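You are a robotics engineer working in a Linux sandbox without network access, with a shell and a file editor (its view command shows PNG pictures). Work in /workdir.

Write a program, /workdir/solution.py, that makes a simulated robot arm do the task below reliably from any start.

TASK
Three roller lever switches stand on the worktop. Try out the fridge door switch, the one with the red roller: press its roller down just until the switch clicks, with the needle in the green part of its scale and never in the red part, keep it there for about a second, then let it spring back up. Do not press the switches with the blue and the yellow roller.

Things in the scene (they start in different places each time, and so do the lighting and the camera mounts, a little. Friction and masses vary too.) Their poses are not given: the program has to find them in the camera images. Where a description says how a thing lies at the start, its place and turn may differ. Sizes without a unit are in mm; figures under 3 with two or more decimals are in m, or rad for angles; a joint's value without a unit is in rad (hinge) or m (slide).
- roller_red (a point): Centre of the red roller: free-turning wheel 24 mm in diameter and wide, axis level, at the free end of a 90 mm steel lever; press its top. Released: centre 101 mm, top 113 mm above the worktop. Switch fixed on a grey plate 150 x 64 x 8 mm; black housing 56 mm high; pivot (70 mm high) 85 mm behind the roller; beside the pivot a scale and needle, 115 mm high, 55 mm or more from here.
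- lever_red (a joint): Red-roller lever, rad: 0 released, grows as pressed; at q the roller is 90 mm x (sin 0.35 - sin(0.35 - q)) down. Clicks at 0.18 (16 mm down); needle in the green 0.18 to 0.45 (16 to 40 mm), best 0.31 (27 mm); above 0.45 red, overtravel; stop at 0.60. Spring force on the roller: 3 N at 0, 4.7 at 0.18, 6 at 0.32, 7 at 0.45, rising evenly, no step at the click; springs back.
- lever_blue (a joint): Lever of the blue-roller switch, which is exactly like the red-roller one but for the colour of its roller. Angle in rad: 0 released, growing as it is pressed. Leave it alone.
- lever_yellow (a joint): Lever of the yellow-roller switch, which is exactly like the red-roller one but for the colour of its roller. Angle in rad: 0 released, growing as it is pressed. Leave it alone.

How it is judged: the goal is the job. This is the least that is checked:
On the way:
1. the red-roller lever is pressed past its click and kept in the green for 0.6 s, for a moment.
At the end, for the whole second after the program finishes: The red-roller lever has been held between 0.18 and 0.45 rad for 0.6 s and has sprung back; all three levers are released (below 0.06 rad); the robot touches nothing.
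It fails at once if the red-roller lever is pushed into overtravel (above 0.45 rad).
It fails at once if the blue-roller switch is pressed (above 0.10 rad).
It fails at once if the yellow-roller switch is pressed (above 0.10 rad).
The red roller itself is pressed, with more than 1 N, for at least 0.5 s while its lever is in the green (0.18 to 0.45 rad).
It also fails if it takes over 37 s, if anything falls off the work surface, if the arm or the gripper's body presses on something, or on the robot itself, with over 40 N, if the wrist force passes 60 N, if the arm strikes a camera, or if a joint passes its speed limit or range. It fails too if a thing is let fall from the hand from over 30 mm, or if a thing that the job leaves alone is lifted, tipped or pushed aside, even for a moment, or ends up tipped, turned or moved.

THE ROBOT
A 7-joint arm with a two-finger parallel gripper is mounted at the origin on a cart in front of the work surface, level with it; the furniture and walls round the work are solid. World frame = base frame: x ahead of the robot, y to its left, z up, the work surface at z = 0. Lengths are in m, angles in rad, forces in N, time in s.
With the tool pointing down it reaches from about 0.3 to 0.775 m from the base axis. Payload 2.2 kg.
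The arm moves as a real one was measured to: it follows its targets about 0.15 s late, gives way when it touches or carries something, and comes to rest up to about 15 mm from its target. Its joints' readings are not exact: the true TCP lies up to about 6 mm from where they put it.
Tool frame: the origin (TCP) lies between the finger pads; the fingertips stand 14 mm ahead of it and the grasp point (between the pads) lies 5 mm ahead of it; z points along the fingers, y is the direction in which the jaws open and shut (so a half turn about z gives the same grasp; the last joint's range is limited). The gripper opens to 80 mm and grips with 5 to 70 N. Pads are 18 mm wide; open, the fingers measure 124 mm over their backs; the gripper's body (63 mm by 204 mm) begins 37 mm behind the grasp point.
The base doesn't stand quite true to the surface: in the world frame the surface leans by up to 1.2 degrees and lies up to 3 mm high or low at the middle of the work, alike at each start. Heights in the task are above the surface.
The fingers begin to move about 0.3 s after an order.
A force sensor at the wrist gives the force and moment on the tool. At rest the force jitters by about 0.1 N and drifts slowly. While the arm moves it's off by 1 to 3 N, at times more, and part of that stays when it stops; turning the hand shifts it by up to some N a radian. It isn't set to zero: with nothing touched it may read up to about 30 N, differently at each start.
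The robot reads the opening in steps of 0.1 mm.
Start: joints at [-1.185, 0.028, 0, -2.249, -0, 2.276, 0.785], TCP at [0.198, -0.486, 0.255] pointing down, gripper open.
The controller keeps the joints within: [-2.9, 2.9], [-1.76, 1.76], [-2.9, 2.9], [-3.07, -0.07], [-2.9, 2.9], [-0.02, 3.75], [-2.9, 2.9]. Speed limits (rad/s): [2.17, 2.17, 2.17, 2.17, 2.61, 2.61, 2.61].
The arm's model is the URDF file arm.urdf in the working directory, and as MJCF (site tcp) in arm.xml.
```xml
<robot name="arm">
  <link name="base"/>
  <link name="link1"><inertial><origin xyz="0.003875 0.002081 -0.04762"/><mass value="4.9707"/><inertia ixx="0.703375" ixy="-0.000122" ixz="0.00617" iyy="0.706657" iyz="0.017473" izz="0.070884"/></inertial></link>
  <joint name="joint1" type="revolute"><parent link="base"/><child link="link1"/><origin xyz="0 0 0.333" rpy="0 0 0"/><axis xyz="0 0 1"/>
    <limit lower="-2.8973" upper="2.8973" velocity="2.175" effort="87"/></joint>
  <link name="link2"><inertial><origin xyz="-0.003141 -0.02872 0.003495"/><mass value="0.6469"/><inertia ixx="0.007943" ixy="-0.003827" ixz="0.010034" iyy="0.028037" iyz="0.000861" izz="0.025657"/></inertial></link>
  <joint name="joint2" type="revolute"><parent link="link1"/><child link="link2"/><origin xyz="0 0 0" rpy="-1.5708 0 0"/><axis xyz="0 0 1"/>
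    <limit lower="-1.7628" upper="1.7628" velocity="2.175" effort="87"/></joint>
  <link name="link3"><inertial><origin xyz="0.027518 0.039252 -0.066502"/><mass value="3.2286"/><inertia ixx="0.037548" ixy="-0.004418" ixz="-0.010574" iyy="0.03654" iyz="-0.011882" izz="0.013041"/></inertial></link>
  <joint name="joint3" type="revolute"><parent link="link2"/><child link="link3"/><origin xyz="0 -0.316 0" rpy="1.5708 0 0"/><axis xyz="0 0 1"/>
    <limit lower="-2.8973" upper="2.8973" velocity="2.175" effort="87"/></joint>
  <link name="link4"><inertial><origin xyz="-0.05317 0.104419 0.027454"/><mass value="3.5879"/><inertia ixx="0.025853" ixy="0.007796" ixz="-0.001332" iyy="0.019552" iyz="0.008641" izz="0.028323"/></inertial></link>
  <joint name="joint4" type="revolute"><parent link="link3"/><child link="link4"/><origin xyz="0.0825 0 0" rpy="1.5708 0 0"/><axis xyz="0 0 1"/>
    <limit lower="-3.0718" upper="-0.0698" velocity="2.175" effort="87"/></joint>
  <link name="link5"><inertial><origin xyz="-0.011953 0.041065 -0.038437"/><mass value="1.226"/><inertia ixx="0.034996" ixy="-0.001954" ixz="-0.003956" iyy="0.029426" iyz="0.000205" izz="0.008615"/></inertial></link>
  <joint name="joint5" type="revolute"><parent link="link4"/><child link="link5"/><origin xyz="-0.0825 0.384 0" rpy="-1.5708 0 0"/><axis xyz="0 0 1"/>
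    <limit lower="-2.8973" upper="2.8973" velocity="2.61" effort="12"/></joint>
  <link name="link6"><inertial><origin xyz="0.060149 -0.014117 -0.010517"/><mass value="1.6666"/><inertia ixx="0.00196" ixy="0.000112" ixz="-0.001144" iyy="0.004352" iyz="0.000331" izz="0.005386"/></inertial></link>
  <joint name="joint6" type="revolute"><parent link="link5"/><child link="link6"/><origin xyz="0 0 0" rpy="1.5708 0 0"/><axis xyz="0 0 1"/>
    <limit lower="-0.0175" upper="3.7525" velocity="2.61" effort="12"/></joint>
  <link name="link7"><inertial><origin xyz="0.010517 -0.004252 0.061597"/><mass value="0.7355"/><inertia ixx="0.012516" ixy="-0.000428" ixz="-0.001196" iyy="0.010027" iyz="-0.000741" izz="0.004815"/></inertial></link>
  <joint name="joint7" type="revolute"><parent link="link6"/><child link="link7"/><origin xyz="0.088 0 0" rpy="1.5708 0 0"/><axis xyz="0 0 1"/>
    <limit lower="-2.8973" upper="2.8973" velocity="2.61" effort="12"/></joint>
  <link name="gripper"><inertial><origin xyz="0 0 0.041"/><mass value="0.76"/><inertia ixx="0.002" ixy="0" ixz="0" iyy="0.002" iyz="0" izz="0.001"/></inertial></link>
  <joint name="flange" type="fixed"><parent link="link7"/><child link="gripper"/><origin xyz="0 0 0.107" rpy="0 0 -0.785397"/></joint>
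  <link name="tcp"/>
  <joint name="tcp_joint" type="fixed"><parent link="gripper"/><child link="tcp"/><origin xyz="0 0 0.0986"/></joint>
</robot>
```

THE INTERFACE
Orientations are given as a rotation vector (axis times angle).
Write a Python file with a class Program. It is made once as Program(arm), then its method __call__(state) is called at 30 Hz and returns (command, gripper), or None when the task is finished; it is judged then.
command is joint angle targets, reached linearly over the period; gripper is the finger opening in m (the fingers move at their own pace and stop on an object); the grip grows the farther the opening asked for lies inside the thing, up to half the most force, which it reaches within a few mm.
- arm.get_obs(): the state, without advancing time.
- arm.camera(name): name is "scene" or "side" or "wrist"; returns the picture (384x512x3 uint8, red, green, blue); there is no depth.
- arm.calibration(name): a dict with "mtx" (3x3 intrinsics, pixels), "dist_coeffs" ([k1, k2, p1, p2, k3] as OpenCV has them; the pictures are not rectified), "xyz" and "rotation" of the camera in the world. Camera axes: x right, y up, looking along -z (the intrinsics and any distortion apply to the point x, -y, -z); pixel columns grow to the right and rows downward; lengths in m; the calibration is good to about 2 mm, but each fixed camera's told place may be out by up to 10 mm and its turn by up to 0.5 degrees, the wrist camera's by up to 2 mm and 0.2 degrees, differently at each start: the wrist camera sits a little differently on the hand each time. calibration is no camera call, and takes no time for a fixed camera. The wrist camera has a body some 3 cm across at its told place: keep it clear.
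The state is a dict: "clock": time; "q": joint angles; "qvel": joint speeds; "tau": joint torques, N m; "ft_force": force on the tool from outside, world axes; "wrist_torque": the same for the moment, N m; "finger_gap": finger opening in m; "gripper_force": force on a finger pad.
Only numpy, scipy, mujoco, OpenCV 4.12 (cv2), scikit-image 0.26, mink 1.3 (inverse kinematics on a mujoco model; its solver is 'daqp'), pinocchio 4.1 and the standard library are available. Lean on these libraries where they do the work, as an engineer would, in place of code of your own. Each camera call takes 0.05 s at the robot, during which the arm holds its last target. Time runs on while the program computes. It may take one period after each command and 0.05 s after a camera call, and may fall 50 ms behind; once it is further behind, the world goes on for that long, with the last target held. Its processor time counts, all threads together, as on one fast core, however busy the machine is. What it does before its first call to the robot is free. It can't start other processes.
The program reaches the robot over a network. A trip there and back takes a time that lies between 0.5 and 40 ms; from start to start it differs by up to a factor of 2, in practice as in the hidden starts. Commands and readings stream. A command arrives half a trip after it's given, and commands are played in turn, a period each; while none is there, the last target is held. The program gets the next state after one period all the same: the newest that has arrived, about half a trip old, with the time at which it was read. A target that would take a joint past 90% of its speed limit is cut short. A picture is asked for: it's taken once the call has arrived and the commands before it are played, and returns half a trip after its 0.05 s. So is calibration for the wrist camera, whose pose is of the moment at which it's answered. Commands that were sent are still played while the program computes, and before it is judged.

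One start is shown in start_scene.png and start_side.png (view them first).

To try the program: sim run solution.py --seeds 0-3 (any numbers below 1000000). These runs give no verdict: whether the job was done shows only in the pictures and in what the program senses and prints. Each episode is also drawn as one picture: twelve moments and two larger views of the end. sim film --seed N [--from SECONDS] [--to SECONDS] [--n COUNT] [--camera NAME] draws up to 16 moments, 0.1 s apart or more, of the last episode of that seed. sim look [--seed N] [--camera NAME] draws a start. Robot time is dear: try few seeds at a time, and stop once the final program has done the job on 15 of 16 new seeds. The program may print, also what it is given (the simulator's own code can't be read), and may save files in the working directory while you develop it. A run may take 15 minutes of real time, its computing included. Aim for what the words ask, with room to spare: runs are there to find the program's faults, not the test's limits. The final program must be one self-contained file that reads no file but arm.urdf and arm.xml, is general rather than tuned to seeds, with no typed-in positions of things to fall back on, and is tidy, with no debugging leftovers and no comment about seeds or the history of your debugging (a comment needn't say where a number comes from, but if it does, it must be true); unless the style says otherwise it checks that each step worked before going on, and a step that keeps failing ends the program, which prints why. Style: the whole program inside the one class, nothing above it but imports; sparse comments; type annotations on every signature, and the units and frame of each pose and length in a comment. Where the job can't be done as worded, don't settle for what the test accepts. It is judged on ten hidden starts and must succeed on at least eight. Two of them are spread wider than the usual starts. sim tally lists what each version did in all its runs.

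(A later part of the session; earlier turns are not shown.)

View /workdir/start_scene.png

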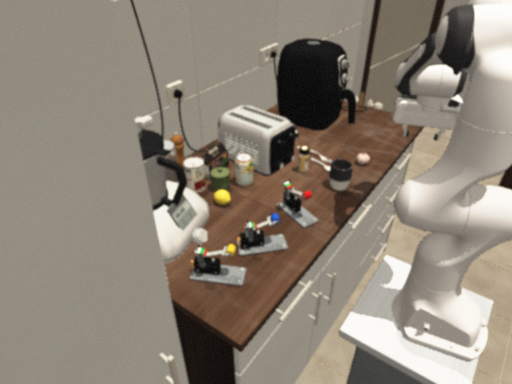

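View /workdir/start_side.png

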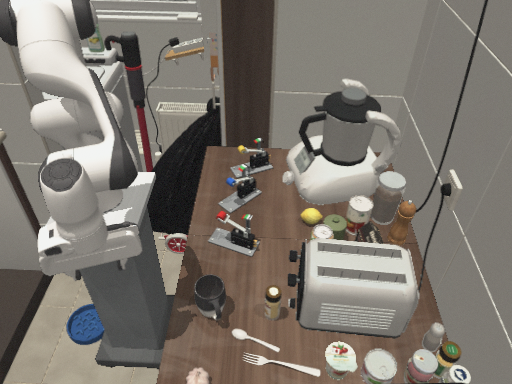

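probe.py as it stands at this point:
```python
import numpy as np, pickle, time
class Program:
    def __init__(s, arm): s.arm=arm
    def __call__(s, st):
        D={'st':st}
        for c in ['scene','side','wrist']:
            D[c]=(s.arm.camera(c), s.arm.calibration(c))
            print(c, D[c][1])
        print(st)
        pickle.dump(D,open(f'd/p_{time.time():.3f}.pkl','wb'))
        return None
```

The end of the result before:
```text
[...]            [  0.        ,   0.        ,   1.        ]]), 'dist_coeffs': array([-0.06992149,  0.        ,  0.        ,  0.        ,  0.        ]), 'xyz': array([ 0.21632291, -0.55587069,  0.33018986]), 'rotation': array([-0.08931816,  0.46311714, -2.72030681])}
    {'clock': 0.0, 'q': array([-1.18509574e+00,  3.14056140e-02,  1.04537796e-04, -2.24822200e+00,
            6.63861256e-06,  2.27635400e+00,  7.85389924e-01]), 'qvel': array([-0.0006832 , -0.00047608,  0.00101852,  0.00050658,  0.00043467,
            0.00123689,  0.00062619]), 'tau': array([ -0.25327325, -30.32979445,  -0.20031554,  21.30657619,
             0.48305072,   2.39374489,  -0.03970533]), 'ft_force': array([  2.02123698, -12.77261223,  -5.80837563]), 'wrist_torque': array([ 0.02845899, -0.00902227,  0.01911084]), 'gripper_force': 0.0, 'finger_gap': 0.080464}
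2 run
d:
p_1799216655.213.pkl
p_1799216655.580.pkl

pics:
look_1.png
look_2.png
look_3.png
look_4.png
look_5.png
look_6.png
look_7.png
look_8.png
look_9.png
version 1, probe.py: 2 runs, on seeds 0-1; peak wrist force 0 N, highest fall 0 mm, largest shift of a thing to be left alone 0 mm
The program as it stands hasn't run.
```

```bash
cd /workdir; cat > an.py <<'E'
import numpy as np,pickle,glob,cv2,mujoco
from scipy.spatial.transform import Rotation as Ro
np.set_printoptions(precision=4,suppress=True)
m=mujoco.MjModel.from_xml_path('arm.xml');d=mujoco.MjData(m)
def fk(q):
    d.qpos[:]=q;mujoco.mj_kinematics(m,d);return d.site_xpos[0].copy(),d.site_xmat[0].reshape(3,3).copy()
def ray(c,uv):
    x=cv2.undistortPoints(np.array(uv,float).reshape(1,1,2),c['mtx'],c['dist_coeffs']).ravel()
    v=Ro.from_rotvec(c['rotation']).apply([x[0],-x[1],-1]);return v/np.linalg.norm(v)
def at(c,uv,z):
    v=ray(c,uv);return c['xyz']+v*(z-c['xyz'][2])/v[2]
def proj(c,P):
    p=Ro.from_rotvec(c['rotation']).inv().apply(np.atleast_2d(P)-c['xyz'])*[1,-1,-1]
    return cv2.projectPoints(p,np.zeros(3),np.zeros(3),c['mtx'],c['dist_coeffs'])[0].reshape(-1,2)
def tri(*a):
    A=np.zeros((3,3));b=np.zeros(3)
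    for c,uv in a:
        v=ray(c,uv);M=np.eye(3)-np.outer(v,v);A+=M;b+=M@c['xyz']
    return np.linalg.solve(A,b)
E
python -c "
from an import *
D=pickle.load(open(sorted(glob.glob('d/p_*'))[0],'rb'))
p,R=fk(D['st']['q']);c=D['wrist'][1]
print(p,R);print(R.T@(c['xyz']-p));print(R.T@Ro.from_rotvec(c['rotation']).as_matrix())
S=D['side'][1];C=D['scene'][1]
for uv in [(223,242),(222,173),(232,137)]: print(at(S,uv,.101))
print(at(C,(318,172),.101))
print('corner',at(S,(211,145),0),at(S,(170,380),0),at(C,(237,340),0),at(C,(160,290),0))
print('mixer',tri((S,(357,72)),(C,(125,120))),tri((S,(293,172)),(C,(192,243))),tri((S,(307,110)),(C,(170,165))))
print('mug',tri((S,(207,310)),(C,(345,150))),'spice',tri((S,(291,293)),(C,(292,142))),'toaster',tri((S,(315,238)),(C,(258,131))))
print('fryer',at(C,(342,120),.05))
a=cv2.resize(D['side'][0][110:330,170:350],None,fx=5,fy=5,interpolation=cv2.INTER_CUBIC)
b=cv2.resize(D['scene'][0][120:340,170:380],None,fx=5,fy=5,interpolation=cv2.INTER_CUBIC)
cv2.imwrite('m.png',np.hstack([a,b])[...,::-1])
"
```

View /workdir/m.png

```text
[ 0.1975 -0.4863  0.253 ] [[ 0.3763 -0.9265 -0.0012]
 [-0.9265 -0.3763  0.003 ]
 [-0.0033 -0.     -1.    ]]
[ 0.0712  0.0088 -0.0774]
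[[ 0.0003  0.9448  0.3276]
 [ 1.     -0.0006  0.0007]
 [ 0.0008  0.3276 -0.9448]]
[ 0.4348 -0.2942  0.101 ]
[ 0.4021 -0.0115  0.101 ]
[0.4171 0.1822 0.101 ]
[ 0.4665 -0.2389  0.101 ]
corner [0.3244 0.2631 0.    ] [ 0.3393 -0.6294  0.    ] [0.334  0.3686 0.    ] [0.5933 0.3725 0.    ]
mixer [0.8261 0.2058 0.3585] [ 0.6558  0.1692 -0.03  ] [0.6874 0.1772 0.242 ]
mug [ 0.444  -0.4773  0.0793] spice [ 0.6461 -0.4135  0.0742] toaster [ 0.7112 -0.2841  0.149 ]
fryer [ 0.6319 -0.7719  0.05  ]
```

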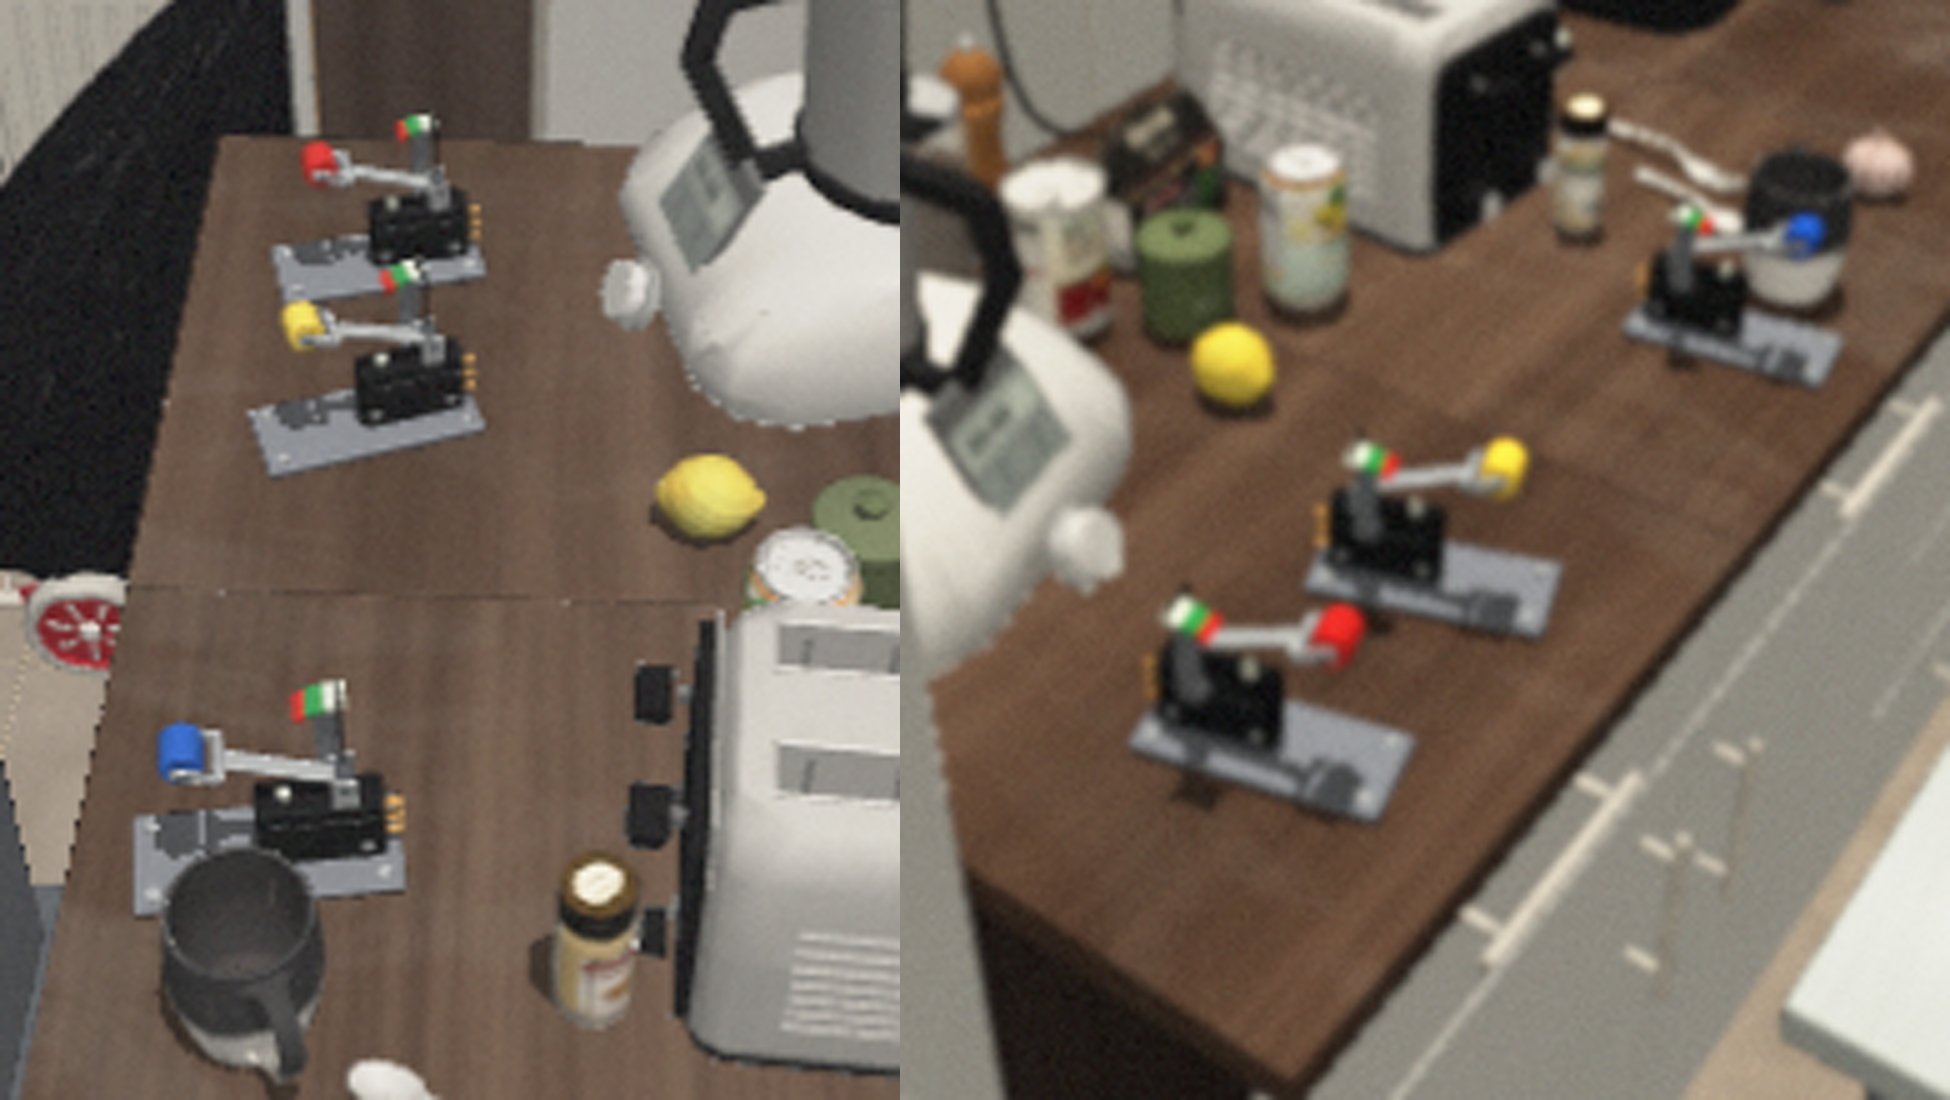

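```bash
cd /workdir; python -c "
from an import *
from skimage import measure
for f in sorted(glob.glob('d/p_*')):
  D=pickle.load(open(f,'rb'))
  for n in ['scene','side']:
    im,c=D[n];h=cv2.cvtColor(im,cv2.COLOR_RGB2HSV)
    r,g,b=im.astype(int).transpose(2,0,1)
    k=(r>80)&(r>2.2*np.maximum(g,b))
    for p in measure.regionprops(measure.label(k)):
        if p.area<4: continue
        P=at(c,p.centroid[::-1],.101);dist=np.linalg.norm(P-c['xyz'])
        print(n,p.area,np.array(p.centroid[::-1]).round(),P,'mm2',round(p.area*(dist/c['mtx'][0,0])**2*1e6),np.median(im[tuple(p.coords.T)],0))
"
cat > probe.py <<'E'
import numpy as np, pickle, time, cv2, mujoco, mink
from skimage import measure
from scipy.spatial.transform import Rotation as Ro
def ray(c,uv):
    x=cv2.undistortPoints(np.array(uv,float).reshape(1,1,2),c['mtx'],c['dist_coeffs']).ravel()
    v=Ro.from_rotvec(c['rotation']).apply([x[0],-x[1],-1]);return v/np.linalg.norm(v)
def at(c,uv,z):
    v=ray(c,uv);return c['xyz']+v*(z-c['xyz'][2])/v[2]
class Program:
    def __init__(s, arm):
        s.arm=arm; s.m=mujoco.MjModel.from_xml_path('arm.xml'); s.c=mink.Configuration(s.m)
        s.t=mink.FrameTask('tcp','site',1,1); s.p=mink.PostureTask(s.m,1e-2); s.g=s.run(); s.log=[]; s.V=[]
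    def ik(s,p,yaw,q,n=3):
        s.c.update(q); s.t.set_target(mink.SE3.from_rotation_and_translation(mink.SO3.from_rpy_radians(np.pi,0,yaw),p))
        for _ in range(n):
            s.c.integrate_inplace(mink.solve_ik(s.c,[s.t,s.p],1,'daqp',1e-6),1)
        return s.c.q.copy()
    def __call__(s, st):
        s.st=st; q=next(s.g,None)
        if q is None:
            pickle.dump((s.log,s.V),open(f'd/w_{time.time():.3f}.pkl','wb')); return None
        s.log.append((st,q)); return q,0.0
    def go(s,p,yaw,T,w=20):
        q1=s.ik(np.array(p),yaw,s.q,20); q0=s.q
        for u in np.linspace(0,1,int(T*30)):
            yield q0+(q1-q0)*(u**3*(10-15*u+6*u*u))
        s.q=q1
        for _ in range(w): yield q1
        s.V.append((s.arm.camera('wrist'),s.arm.calibration('wrist'),s.st))
    def run(s):
        s.q=s.st['q'].copy(); s.p.set_target(s.q)
        im,c=s.arm.camera('side'),s.arm.calibration('side')
        s.V.append((im,c,s.st)); s.V.append((s.arm.camera('scene'),s.arm.calibration('scene'),s.st))
        r,g,b=im.astype(int).transpose(2,0,1)
        L=[(p.area,at(c,p.centroid[::-1],.101)) for p in measure.regionprops(measure.label((r>120)&(r>3*np.maximum(g,b))))]
        P=max([l for l in L if .33<l[1][0]<.62 and abs(l[1][1])<.5],key=lambda l:l[0])[1]; print(P)
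        yield from s.go(P+[0,0,.15],0,2.5)
        yield from s.go(P+[-.04,.04,.10],0,1.)
        yield from s.go(P+[0,0,.06],0,1.)
E
sim run probe.py --seeds 2-3
```

```text
scene 31.0 [205. 180.] [0.7469 0.0161 0.101 ] mm2 346 [91. 31. 26.]
scene 8.0 [268. 212.] [0.4781 0.0394 0.101 ] mm2 68 [210.5  68.   48. ]
scene 90.0 [258. 245.] [0.4186 0.1695 0.101 ] mm2 629 [195.   43.5  37. ]
scene 12.0 [232. 245.] [0.4754 0.2091 0.101 ] mm2 85 [206.   71.   52.5]
side 46.0 [139.  59.] [-0.0638  0.761   0.101 ] mm2 1126 [133.   42.5  47. ]
side 341.0 [152. 130.] [0.1246 0.2119 0.101 ] mm2 4813 [116.  41.  49.]
side 5.0 [250. 136.] [0.479 0.192 0.101] mm2 64 [177.  57.  52.]
side 35.0 [233. 141.] [0.4223 0.1578 0.101 ] mm2 435 [187.  62.  57.]
side 5.0 [247. 167.] [0.481  0.0234 0.101 ] mm2 53 [173.  66.  58.]
side 21.0 [369. 216.] [ 0.8463 -0.1809  0.101 ] mm2 188 [106.  41.  38.]
side 9.0 [360. 220.] [ 0.8193 -0.1991  0.101 ] mm2 78 [93. 35. 32.]
side 11.0 [187. 231.] [ 0.3306 -0.261   0.101 ] mm2 89 [124.  41.  47.]
side 62.0 [184. 238.] [ 0.3253 -0.2836  0.101 ] mm2 490 [127.   43.   48.5]
side 9.0 [192. 233.] [ 0.3452 -0.2668  0.101 ] mm2 72 [123.  41.  47.]
side 9.0 [229. 251.] [ 0.4536 -0.3227  0.101 ] mm2 66 [203.  63.  58.]
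side 14.0 [352. 344.] [ 0.7513 -0.5742  0.101 ] mm2 82 [153.   62.5  58. ]
scene 5.0 [299. 167.] [ 0.4806 -0.2672  0.101 ] mm2 61 [179.  65.  56.]
scene 49.0 [317. 172.] [ 0.4115 -0.271   0.101 ] mm2 573 [180.  48.  43.]
scene 5.0 [190. 184.] [0.7332 0.0089 0.101 ] mm2 55 [87. 39. 35.]
scene 12.0 [202. 262.] [0.4682 0.2588 0.101 ] mm2 80 [202.5  70.5  55.5]
side 40.0 [133.  69.] [-0.0823  0.7817  0.101 ] mm2 990 [107.   40.5  44. ]
side 5.0 [141. 114.] [0.0455 0.3909 0.101 ] mm2 85 [95. 35. 42.]
side 5.0 [143. 119.] [0.063  0.3531 0.101 ] mm2 81 [93. 33. 42.]
side 6.0 [144. 123.] [0.0714 0.3272 0.101 ] mm2 95 [90.5 34.  40. ]
side 4.0 [248. 132.] [0.4713 0.262  0.101 ] mm2 54 [155.5  54.5  51.5]
side 8.0 [148. 139.] [0.1104 0.2169 0.101 ] mm2 112 [90.5 35.  40.5]
side 9.0 [148. 151.] [0.1289 0.1442 0.101 ] mm2 116 [92. 34. 41.]
side 6.0 [232. 161.] [0.4254 0.0912 0.101 ] mm2 68 [186.5  60.   57.5]
side 17.0 [369. 219.] [ 0.8353 -0.1751  0.101 ] mm2 150 [87. 34. 33.]
side 7.0 [361. 223.] [ 0.8098 -0.1931  0.101 ] mm2 60 [84. 35. 35.]
side 67.0 [223. 242.] [ 0.4232 -0.2663  0.101 ] mm2 510 [188.  59.  56.]
side 9.0 [184. 242.] [ 0.3176 -0.2666  0.101 ] mm2 70 [104.  36.  42.]
side 12.0 [178. 242.] [ 0.3009 -0.2696  0.101 ] mm2 94 [103.  37.  42.]
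side 10.0 [189. 242.] [ 0.3317 -0.2694  0.101 ] mm2 78 [104.5  37.5  42.5]
side 6.0 [246. 243.] [ 0.4872 -0.2699  0.101 ] mm2 45 [186.  66.  61.]
side 54.0 [182. 249.] [ 0.3168 -0.2939  0.101 ] mm2 410 [105.  39.  43.]
side 12.0 [357. 347.] [ 0.7428 -0.5673  0.101 ] mm2 68 [157.5  65.5  63.5]
seed 2: ran (8.38 s)
  peaks (forces smoothed over 0.04 s; joint_speed as a share of its limit): {'wrist_N': 1.45, 'joint_speed': 0.28}
  printed:
    [0.42306874 0.16794963 0.101     ]
seed 3: ran (8.29 s)
  peaks (forces smoothed over 0.04 s; joint_speed as a share of its limit): {'wrist_N': 0.91, 'joint_speed': 0.23}
  printed:
    [ 0.3732922  -0.39641848  0.101     ]
seed 2 drawn, picture: /workdir/pics/film_4_2.png
seed 3 drawn, picture: /workdir/pics/film_4_3.png
2 run
```

```bash
cd /workdir; python -c "
from an import *
import matplotlib; matplotlib.use('Agg'); import matplotlib.pyplot as plt
" ; python -c "
from an import *
rows=[]
for f in sorted(glob.glob('d/w_*')):
  L,V=pickle.load(open(f,'rb'))
  rows.append(np.hstack([v[0] for v in V[2:]]))
  for im,c,st in V[2:]:
    p,R=fk(st['q']);print(p,R.T@(c['xyz']-p),st['finger_gap'])
  for st,q in L[::5]:
    print(round(st['clock'],2),fk(q)[0],(fk(st['q'])[0]-fk(q)[0])*1e3,st['ft_force']-L[0][0]['ft_force'])
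cv2.imwrite('m.png',cv2.resize(np.vstack(rows),None,fx=1.3,fy=1.3)[...,::-1])
"
```

View /workdir/m.png

View /workdir/pics/film_4_2.png

```text
[ 0.3706 -0.3939  0.2493] [ 0.0713  0.0087 -0.0774] 0.000428
[ 0.3348 -0.3579  0.1973] [ 0.0712  0.0088 -0.0774] 0.000428
[ 0.3717 -0.3942  0.1582] [ 0.0713  0.0087 -0.0774] 0.000428
0.0 [ 0.1975 -0.4863  0.253 ] [0. 0. 0.] [0. 0. 0.]
0.31 [ 0.1981 -0.4862  0.253 ] [-0.5261 -0.1563 -0.0507] [-0.1382  0.2314 -0.1335]
0.47 [ 0.2013 -0.4852  0.253 ] [-3.7807 -0.9756 -0.9712] [-0.0292 -0.4617 -0.1699]
0.64 [ 0.2087 -0.4829  0.2529] [-10.6436  -2.9857  -1.1298] [-0.2384 -0.2382  0.1809]
0.81 [ 0.221  -0.4789  0.2527] [-16.6387  -4.4497  -0.9404] [-0.3641  0.2301 -1.4775]
0.97 [ 0.2376 -0.4728  0.2525] [-21.8901  -5.4611  -1.0087] [-0.1657  0.2772 -0.9451]
1.14 [ 0.2577 -0.4646  0.2522] [-26.6906  -6.5017  -1.2034] [-0.5325  0.1516 -1.218 ]
1.31 [ 0.2798 -0.4545  0.2519] [-29.227   -8.2751  -0.9165] [-0.1209 -0.3007 -0.1172]
1.48 [ 0.3021 -0.443   0.2516] [-29.4218  -9.9317  -0.8933] [ 0.6437  0.0445 -0.4574]
1.64 [ 0.323  -0.431   0.2514] [-27.6472 -10.6188  -1.0772] [-1.4605 -0.0433  0.1347]
1.81 [ 0.3411 -0.4195  0.2512] [-24.245  -10.0493  -1.1742] [-0.1433 -0.5261 -0.8441]
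1.98 [ 0.3554 -0.4097  0.2511] [-19.7644  -8.22    -1.2684] [-0.4041 -0.7649  0.0684]
2.14 [ 0.3653 -0.4025  0.251 ] [-14.6603  -5.3766  -1.3522] [-1.8262 -0.1845  0.0622]
2.31 [ 0.371  -0.3982  0.251 ] [-9.6026 -2.0986 -1.4349] [-0.1083 -0.0263 -0.663 ]
2.48 [ 0.3731 -0.3965  0.251 ] [-5.406   0.7936 -1.5434] [-0.9067 -0.0841 -0.4108]
2.64 [ 0.3734 -0.3963  0.251 ] [-3.0468  2.4042 -1.6232] [-0.7235  0.5382 -0.7956]
2.81 [ 0.3734 -0.3963  0.251 ] [-2.79    2.4576 -1.6632] [-1.2854 -0.0572 -0.5096]
2.98 [ 0.3734 -0.3963  0.251 ] [-2.7804  2.4478 -1.6735] [-1.3217 -0.1818 -0.4877]
3.14 [ 0.3734 -0.3963  0.251 ] [-2.7666  2.4447 -1.6617] [-1.3439 -0.1077 -0.4992]
3.31 [ 0.3734 -0.3963  0.251 ] [-2.7907  2.4221 -1.6538] [-1.2957 -0.1622 -0.3629]
3.58 [ 0.372  -0.3949  0.2489] [-1.3995  0.9683  0.3853] [-1.3755 -0.1301 -0.5027]
3.75 [ 0.3651 -0.3878  0.2392] [ 5.4975 -6.0721  9.729 ] [-1.4147  0.1507 -0.1157]
3.92 [ 0.3532 -0.3758  0.2237] [ 14.4409 -14.744   18.9505] [0.0213 0.415  1.1917]
4.08 [ 0.3411 -0.3639  0.2095] [ 17.8451 -16.8386  15.3722] [-1.2357  0.1023  0.307 ]
4.25 [ 0.3344 -0.3573  0.202 ] [ 13.5859 -11.9753   2.9557] [-0.7512 -0.564  -0.8841]
4.42 [ 0.3335 -0.3564  0.201 ] [ 4.8308 -4.616  -5.475 ] [-1.4626  0.74   -0.7489]
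4.58 [ 0.3335 -0.3564  0.201 ] [ 1.5448 -1.6375 -5.1698] [-1.3253  0.2371 -0.1038]
4.75 [ 0.3335 -0.3564  0.201 ] [ 1.5194 -1.4821 -3.6052] [-1.2253  0.1654 -0.2062]
4.92 [ 0.3335 -0.3564  0.201 ] [ 1.3162 -1.5033 -3.7455] [-1.4566  0.2738 -0.5014]
5.08 [ 0.3335 -0.3564  0.201 ] [ 1.3191 -1.4931 -3.7583] [-1.3611  0.1099 -0.4141]
5.36 [ 0.335  -0.3581  0.1997] [-0.2638  0.1603 -2.4279] [-1.3591  0.2369 -0.4176]
5.53 [ 0.3426 -0.366   0.1929] [-7.6533  7.8885  4.4685] [-1.2488  0.2681 -0.602 ]
5.69 [ 0.3549 -0.3784  0.181 ] [-18.3687  18.6497  15.496 ] [-1.7927  0.7503  0.5138]
5.86 [ 0.3664 -0.3897  0.1688] [-22.3852  22.4089  20.2508] [-1.8939  0.2499 -0.0267]
6.03 [ 0.3726 -0.3956  0.162 ] [-15.5082  16.2522  13.1312] [-1.9153 -0.2171 -0.8063]
6.19 [ 0.3734 -0.3963  0.161 ] [-6.7833  6.714   0.8125] [-0.8902 -0.8229 -0.5183]
6.36 [ 0.3734 -0.3963  0.161 ] [-2.8347  2.4238 -3.5933] [-1.0241  0.2904 -0.933 ]
6.53 [ 0.3734 -0.3963  0.161 ] [-1.7141  2.0956 -2.8735] [-1.4841  0.186  -0.2249]
6.69 [ 0.3734 -0.3963  0.161 ] [-1.6539  2.1464 -2.8453] [-1.4349  0.3871 -0.1404]
[0.4238 0.1673 0.249 ] [ 0.0712  0.0088 -0.0774] 0.000428
[0.3821 0.2052 0.2013] [ 0.0712  0.0088 -0.0774] 0.000428
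[0.419  0.1668 0.1596] [ 0.0712  0.0087 -0.0774] 0.000428
0.0 [ 0.1976 -0.4863  0.253 ] [0. 0. 0.] [0. 0. 0.]
0.33 [ 0.1997 -0.4853  0.2531] [-2.141  -1.0353 -0.1781] [ 0.0052 -0.1215 -0.0144]
0.5 [ 0.2125 -0.4786  0.2537] [-14.9505  -7.6056  -1.6304] [-0.1499 -0.1554 -0.087 ]
0.67 [ 0.2415 -0.4617  0.2551] [-37.6966 -21.8611  -3.1703] [-1.0603  0.4263 -0.1516]
0.83 [ 0.2864 -0.4301  0.2573] [-57.3392 -41.961   -5.3919] [-1.0417 -1.4495  0.457 ]
1.0 [ 0.3413 -0.3801  0.2601] [-67.7081 -67.2276  -8.2814] [-0.5721 -0.3409  1.3774]
1.17 [ 0.3965 -0.3104  0.2628] [-65.8327 -92.6377  -9.7585] [-1.1233 -2.1009  0.0063]
1.33 [ 0.4414 -0.2247  0.2646] [ -51.1448 -111.9129   -8.2452] [ 0.7942 -2.858  -2.9451]
1.5 [ 0.4686 -0.1312  0.2649] [ -27.8084 -119.8789   -5.6365] [ 2.2552 -1.6862 -1.6975]
1.67 [ 0.4764 -0.0407  0.2635] [  -3.0905 -114.4035   -2.8951] [-0.3975  1.3549 -1.291 ]
1.83 [0.4689 0.0372 0.2605] [ 15.6829 -97.1709  -0.4593] [ 2.6831  1.3106 -1.0232]
2.0 [0.4537 0.0968 0.2571] [ 24.1802 -73.3984   0.9439] [-1.7731  3.543  -0.495 ]
2.17 [0.4385 0.1367 0.2539] [ 22.8451 -48.6597   1.1022] [-0.6157  3.1573  0.1199]
2.33 [0.4281 0.1587 0.2519] [ 15.3422 -26.8641   0.2936] [ 0.3616  2.8371 -1.0463]
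2.5 [0.4238 0.1669 0.2511] [  6.667  -10.3678  -0.8525] [-0.4568  1.868  -0.3172]
2.67 [0.4233 0.1678 0.251 ] [ 1.2267 -1.5577 -1.7308] [-0.9979  1.8002 -0.3616]
2.83 [0.4233 0.1678 0.251 ] [ 0.4074 -0.5153 -1.9954] [-0.0859  1.6053 -0.0168]
3.0 [0.4233 0.1678 0.251 ] [ 0.4484 -0.4826 -1.9701] [0.1477 1.1998 0.0777]
3.17 [0.4233 0.1678 0.251 ] [ 0.4531 -0.5274 -1.9735] [ 0.2139  1.2747 -0.0061]
3.33 [0.4233 0.1678 0.251 ] [ 0.4666 -0.4895 -1.9642] [0.076 1.334 0.064]
3.63 [0.422  0.1695 0.2489] [ 1.7948 -2.1986  0.0792] [0.2261 1.229  0.1093]
3.8 [0.4152 0.1775 0.2391] [  8.2255 -10.2702   9.4511] [0.4102 1.2642 0.8518]
3.97 [0.4034 0.19   0.2236] [ 15.1092 -18.5608  19.4093] [0.8718 1.2527 0.2666]
4.13 [0.3912 0.2013 0.2094] [ 14.9171 -17.6831  20.3286] [-0.674   0.6506  0.0136]
4.3 [0.3843 0.207  0.202 ] [  7.774  -10.5203  11.9297] [ 0.2949  2.0927 -0.4869]
4.47 [0.3834 0.2078 0.201 ] [-0.0959 -4.0716  2.5206] [-0.9366  2.5143 -0.2696]
4.63 [0.3834 0.2078 0.201 ] [-1.5724 -2.7194  0.116 ] [-0.0163  1.3933  0.4273]
4.8 [0.3834 0.2078 0.201 ] [-1.316  -2.636   0.2261] [0.046  1.4681 0.0926]
4.97 [0.3834 0.2078 0.201 ] [-1.3194 -2.6185  0.2234] [0.1204 1.2755 0.163 ]
5.13 [0.3834 0.2078 0.201 ] [-1.3109 -2.6216  0.23  ] [0.0767 1.3477 0.1376]
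5.43 [0.3851 0.2062 0.1997] [-3.0793 -1.0543  1.5429] [0.0409 1.4124 0.2944]
5.6 [0.3935 0.1986 0.193 ] [-11.1925   6.6392   8.2541] [-0.1211  1.6609  0.3469]
5.77 [0.4061 0.1863 0.1813] [-20.941   16.2691  17.9635] [-0.5109  1.4522  1.0434]
5.93 [0.4171 0.1747 0.1691] [-21.5837  13.5819  22.004 ] [-0.9283 -0.1954 -0.658 ]
6.1 [0.4225 0.1685 0.1622] [-16.3296   4.4414  14.0132] [-0.6946  1.1306 -0.6836]
6.27 [0.4232 0.1677 0.1612] [-8.7218 -1.664   2.8884] [ 0.1431 -0.4455 -0.5259]
6.43 [0.4232 0.1677 0.1612] [-5.0862 -1.3877 -1.8468] [ 0.0875  1.4111 -0.5171]
6.6 [0.4232 0.1677 0.1612] [-4.185  -0.8863 -1.6205] [-0.6005  1.1487 -0.1422]
6.77 [0.4232 0.1677 0.1612] [-4.1557 -0.8774 -1.6003] [-0.2531  1.3114 -0.2017]
Traceback (most recent call last):
  File "<string>", line 3, in <module>
    import matplotlib; matplotlib.use('Agg'); import matplotlib.pyplot as plt
    ^^^^^^^^^^^^^^^^^
ModuleNotFoundError: No module named 'matplotlib'
```

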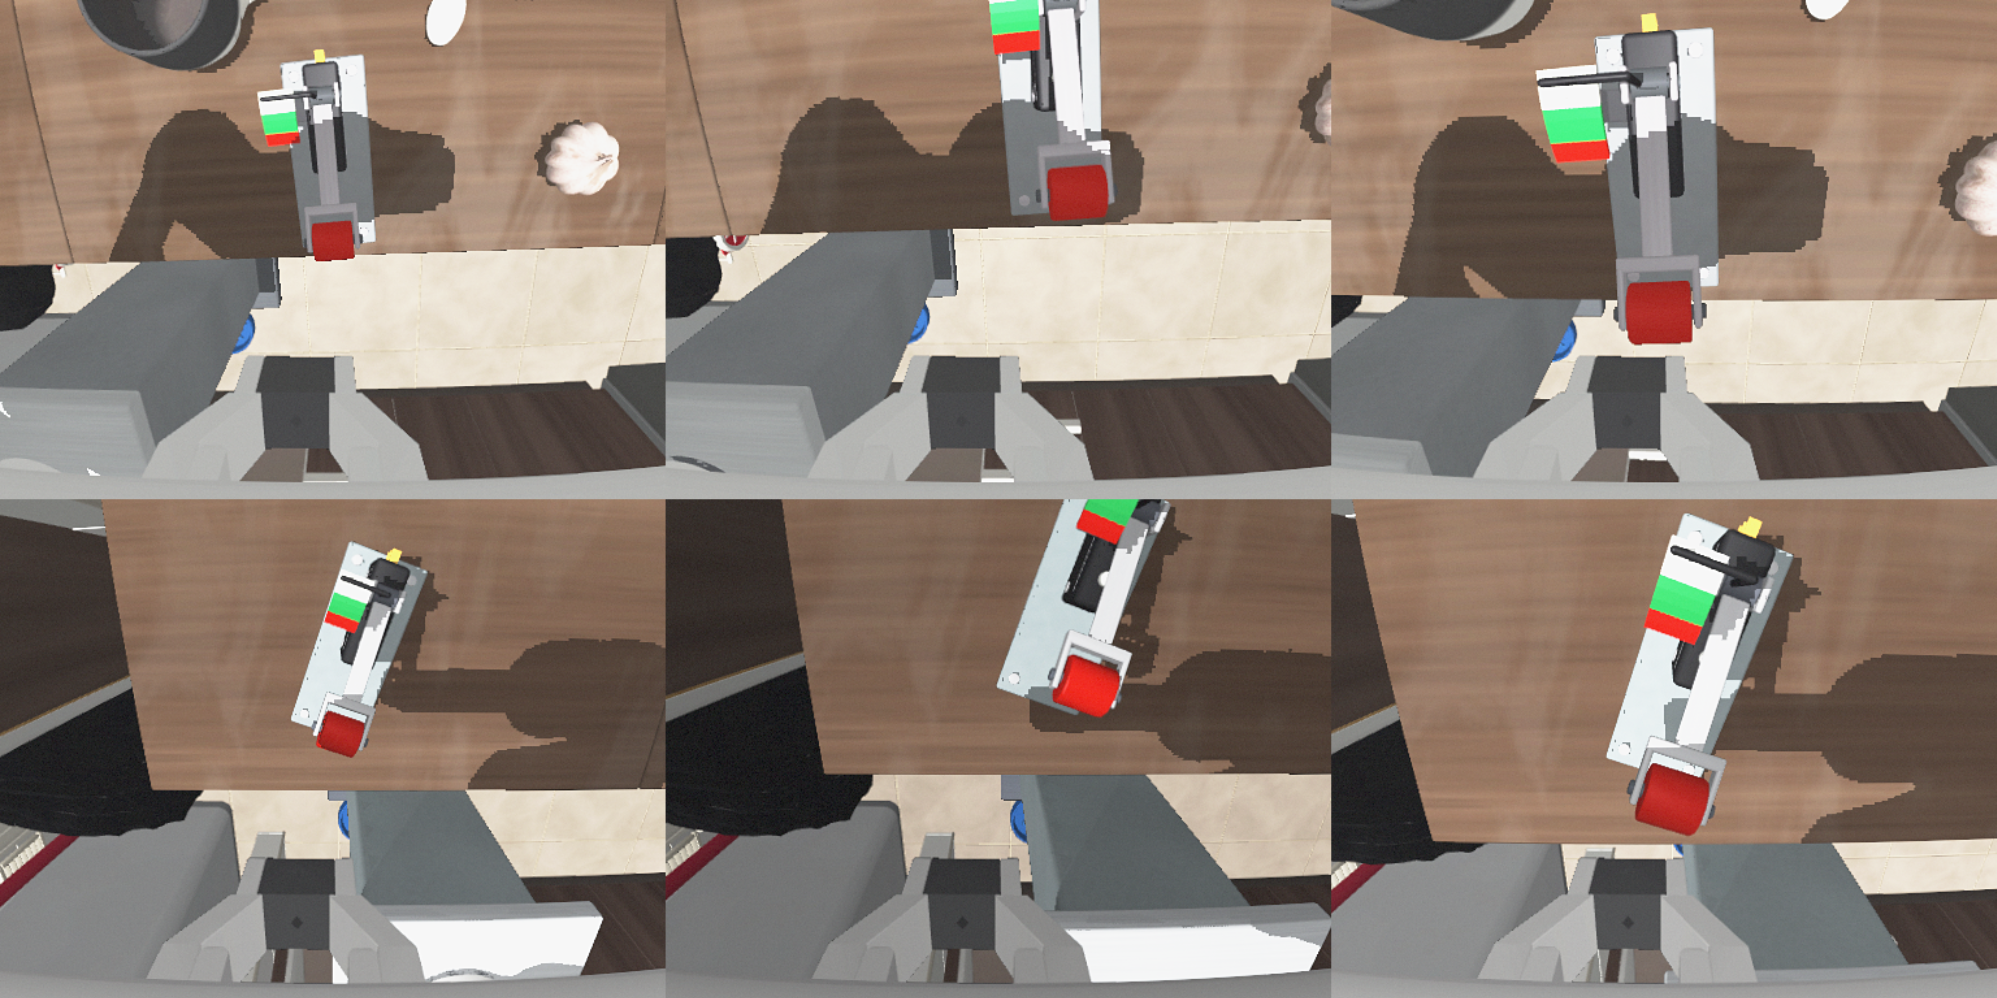

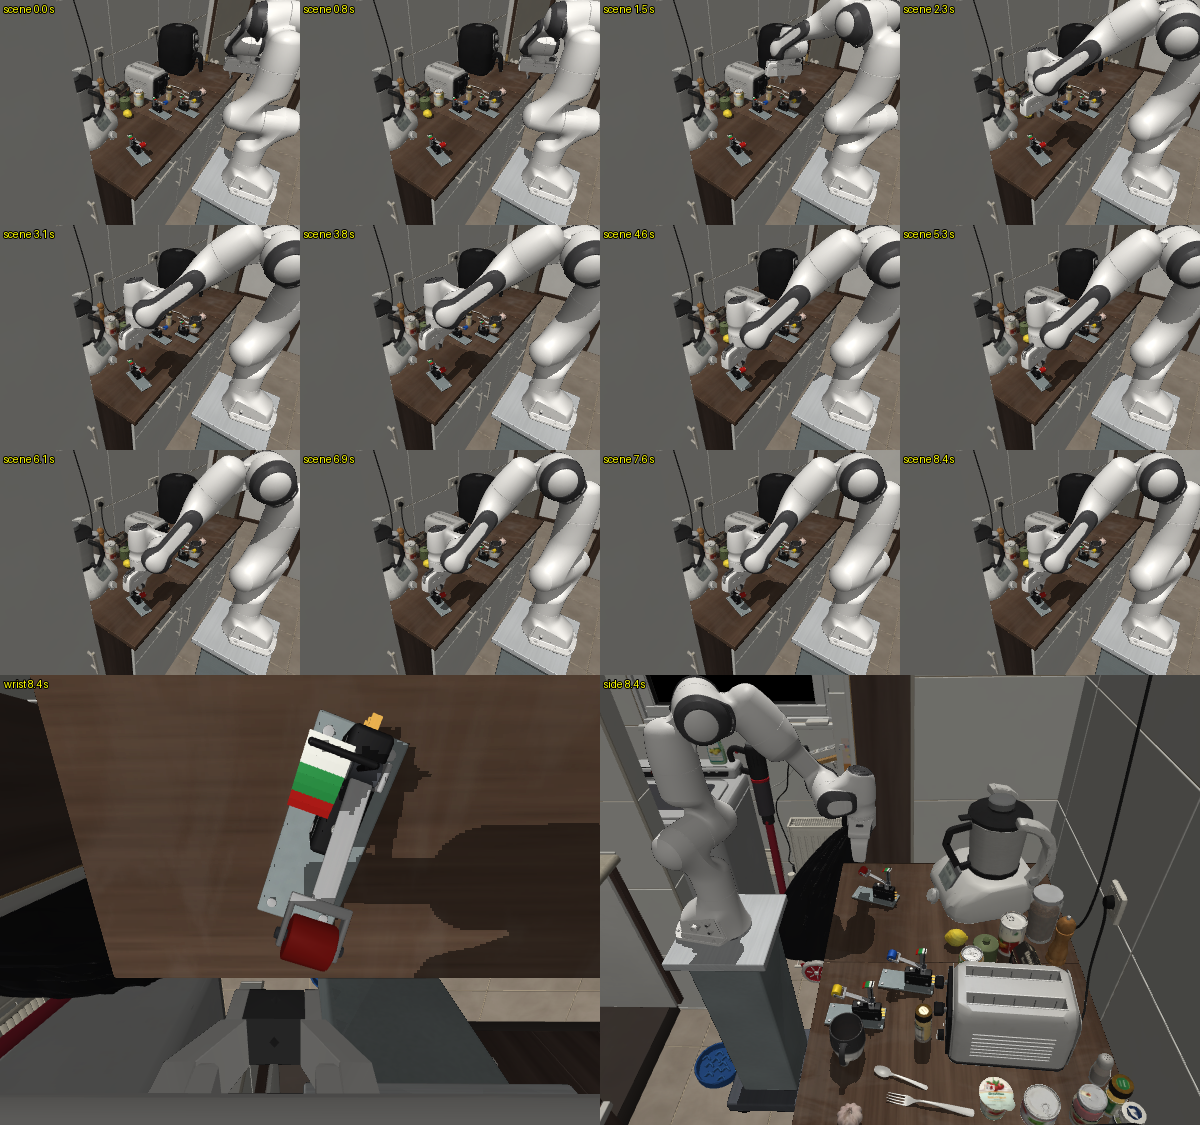

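```bash
cd /workdir; cat > fit.py <<'E'
from an import *
from skimage import measure
from scipy.optimize import least_squares
A=np.linspace(0,2*np.pi,24,endpoint=False);DIR=np.c_[np.cos(A),np.sin(A)]
T=np.linspace(0,2*np.pi,48,endpoint=False)
RIM=.012*np.vstack([np.c_[np.cos(T),np.full(48,s),np.sin(T)] for s in (-1,1)])
def blobs(im,ch,k):
    x=im.astype(int);o=np.delete(x,ch,2).max(2)
    return [p for p in measure.regionprops(measure.label((x[...,ch]>50)&(x[...,ch]>k*o))) if p.area>60]
for f in sorted(glob.glob('d/w_*')):
  L,V=pickle.load(open(f,'rb'));O=[];G=[];RR=[]
  for im,c,st in V[2:]:
    B=blobs(im,0,2.2);b=max(B,key=lambda p:p.area);O.append((c,b))
    print([(p.area,np.median(im[tuple(p.coords.T)],0)) for p in B])
    g=max(blobs(im,1,1.3),key=lambda p:p.area);G.append((c,g.centroid[::-1]));print(' g',g.area,np.median(im[tuple(g.coords.T)],0))
  P=tri(*[(c,b.centroid[::-1]) for c,b in O]);g=tri(G[0],G[2]);print('tri',P,g)
  def res(x,O):
    W=x[:3]+Ro.from_euler('z',x[3]).apply(RIM)
    return np.concatenate([(proj(c,W)@DIR.T).max(0)-(b.coords[:,::-1]@DIR.T).max(0)-.3 for c,b in O])
  y0=np.arctan2(*(g-P)[1::-1])-.35
  for S in ([0],[1],[2],[0,2],[0,1,2]):
    r=least_squares(res,np.r_[P,y0],args=([O[i] for i in S],),loss='soft_l1',x_scale=[1e-3]*3+[.05]);print(S,r.x,np.sqrt(np.mean(r.fun**2)),r.nfev)
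  print(r.fun.reshape(3,-1).round(1))
  x=r.x;Rz=Ro.from_euler('z',x[3]);print('green',Rz.inv().apply(g-x[:3]))
  print('g at', [Rz.inv().apply(at(c,uv,x[2]+.011)-x[:3]) for c,uv in G])
  print('fixed', at(V[1][1],max(blobs(V[1][0],0,3) or [None],key=lambda p:p.area if p else 0).centroid[::-1],.101) if blobs(V[1][0],0,3) else None)
E
python fit.py; python -c "
from an import *
L,V=pickle.load(open(sorted(glob.glob('d/w_*'))[0],'rb'))
cv2.imwrite('m.png',cv2.resize(V[4][0][:,130:340],None,fx=4,fy=4,interpolation=cv2.INTER_CUBIC)[...,::-1])"
```

View /workdir/m.png

```text
[(np.float64(218.0), array([247. ,  52. ,  41.5])), (np.float64(907.0), array([169.,  40.,  35.]))]
 g 390.0 [ 76. 245. 139.]
[(np.float64(529.0), array([247.,  53.,  41.])), (np.float64(1774.0), array([167.,  40.,  36.])), (np.float64(62.0), array([135.,  36.,  43.]))]
 g 892.0 [ 89. 246. 149.]
[(np.float64(609.0), array([247.,  54.,  42.])), (np.float64(2303.0), array([171.,  42.,  37.]))]
 g 1150.0 [ 74. 246. 139.]
tri [ 0.3693 -0.4028  0.1018] [ 0.4392 -0.3794  0.1306]
[0] [ 0.3644 -0.4042  0.09    0.0678] 0.296160329406003 9
[1] [ 0.3681 -0.4035  0.0937  0.0634] 0.2564631936881589 9
[2] [ 0.3662 -0.4021  0.0951  0.0723] 0.3259608784077475 10
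[0, 2] [ 0.3658 -0.4026  0.0944  0.0727] 1.2090819607580205 8
[0, 1, 2] [ 0.3681 -0.4027  0.0979  0.0714] 1.4382548311138044 9
[[-2.2 -2.1 -1.8 -1.5 -1.4 -1.2 -0.5  0.2  0.9  1.5  1.6  1.5  2.4  2.7
   3.1  3.3  2.9  2.3  2.2  1.7  1.1  0.4 -0.3 -1.2]
 [ 1.3  0.8  1.3  1.4  1.6  1.8  2.   2.3  2.3  1.7  1.   0.5  0.9  0.3
   0.3 -0.1 -0.6 -0.9 -1.  -1.1 -0.9 -0.6 -0.1  0.1]
 [ 2.2  1.8  1.5  1.1  0.6  0.  -0.7 -0.2  0.2  0.1 -0.3 -0.9 -1.1 -0.5
   0.2  0.7  0.7  0.8  0.8  1.2  1.5  1.7  1.8  1.3]]
green [0.0726 0.0181 0.0326]
g at [array([0.0717, 0.0208, 0.011 ]), array([0.0736, 0.0232, 0.011 ]), array([0.0731, 0.0232, 0.011 ])]
fixed None
[(np.float64(219.0), array([245.,  45.,  35.])), (np.float64(911.0), array([169.,  37.,  33.])), (np.float64(666.0), array([110.5,  34. ,  46. ]))]
 g 394.0 [ 66. 229. 117.]
[(np.float64(529.0), array([234.,  39.,  33.])), (np.float64(1669.0), array([233.,  40.,  32.])), (np.float64(600.0), array([95., 29., 39.]))]
 g 560.0 [ 59. 209. 102.]
[(np.float64(625.0), array([246.,  49.,  40.])), (np.float64(2245.0), array([178.,  40.,  35.])), (np.float64(435.0), array([116.,  37.,  48.]))]
 g 1184.0 [ 73. 237. 126.]
tri [0.4198 0.1522 0.0994] [0.4938 0.1487 0.0629]
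[0] [ 0.4158  0.1504  0.0865 -0.3284] 0.23149407762618335 8
[1] [ 0.418   0.1511  0.0889 -0.3135] 0.30153970441881384 11
[2] [ 0.4149  0.1536  0.0907 -0.3316] 0.3429450320906081 11
[0, 2] [ 0.4162  0.1532  0.0925 -0.3192] 1.9545846663114343 9
[0, 1, 2] [ 0.4186  0.153   0.0959 -0.2721] 1.8521908967982266 8
[[-2.2 -2.7 -1.5 -0.3  0.   0.4  0.8  0.9  2.8  3.4  3.5  3.2  2.8  2.
   3.1  2.9  2.   1.1  0.1 -1.4 -0.5 -1.2 -1.8 -2.2]
 [ 1.1  0.8  1.1  1.3  2.   1.9  1.7  0.8  2.5  2.6  2.   1.3  0.9  0.2
   1.1  0.6  0.  -0.3 -0.6 -1.8 -0.3  0.5  0.6  0.6]
 [ 2.   1.6  1.8  1.4  1.1  0.  -1.3 -2.4 -0.9 -0.4 -0.6 -0.8 -0.8 -1.4
   0.7  1.5  1.8  1.9  1.9  1.5  3.8  4.5  3.9  2.8]]
green [ 0.0735  0.0161 -0.033 ]
g at [array([0.074 , 0.0167, 0.011 ]), array([0.0722, 0.0182, 0.011 ]), array([0.0719, 0.0197, 0.011 ])]
fixed [0.4013 0.1734 0.101 ]
```

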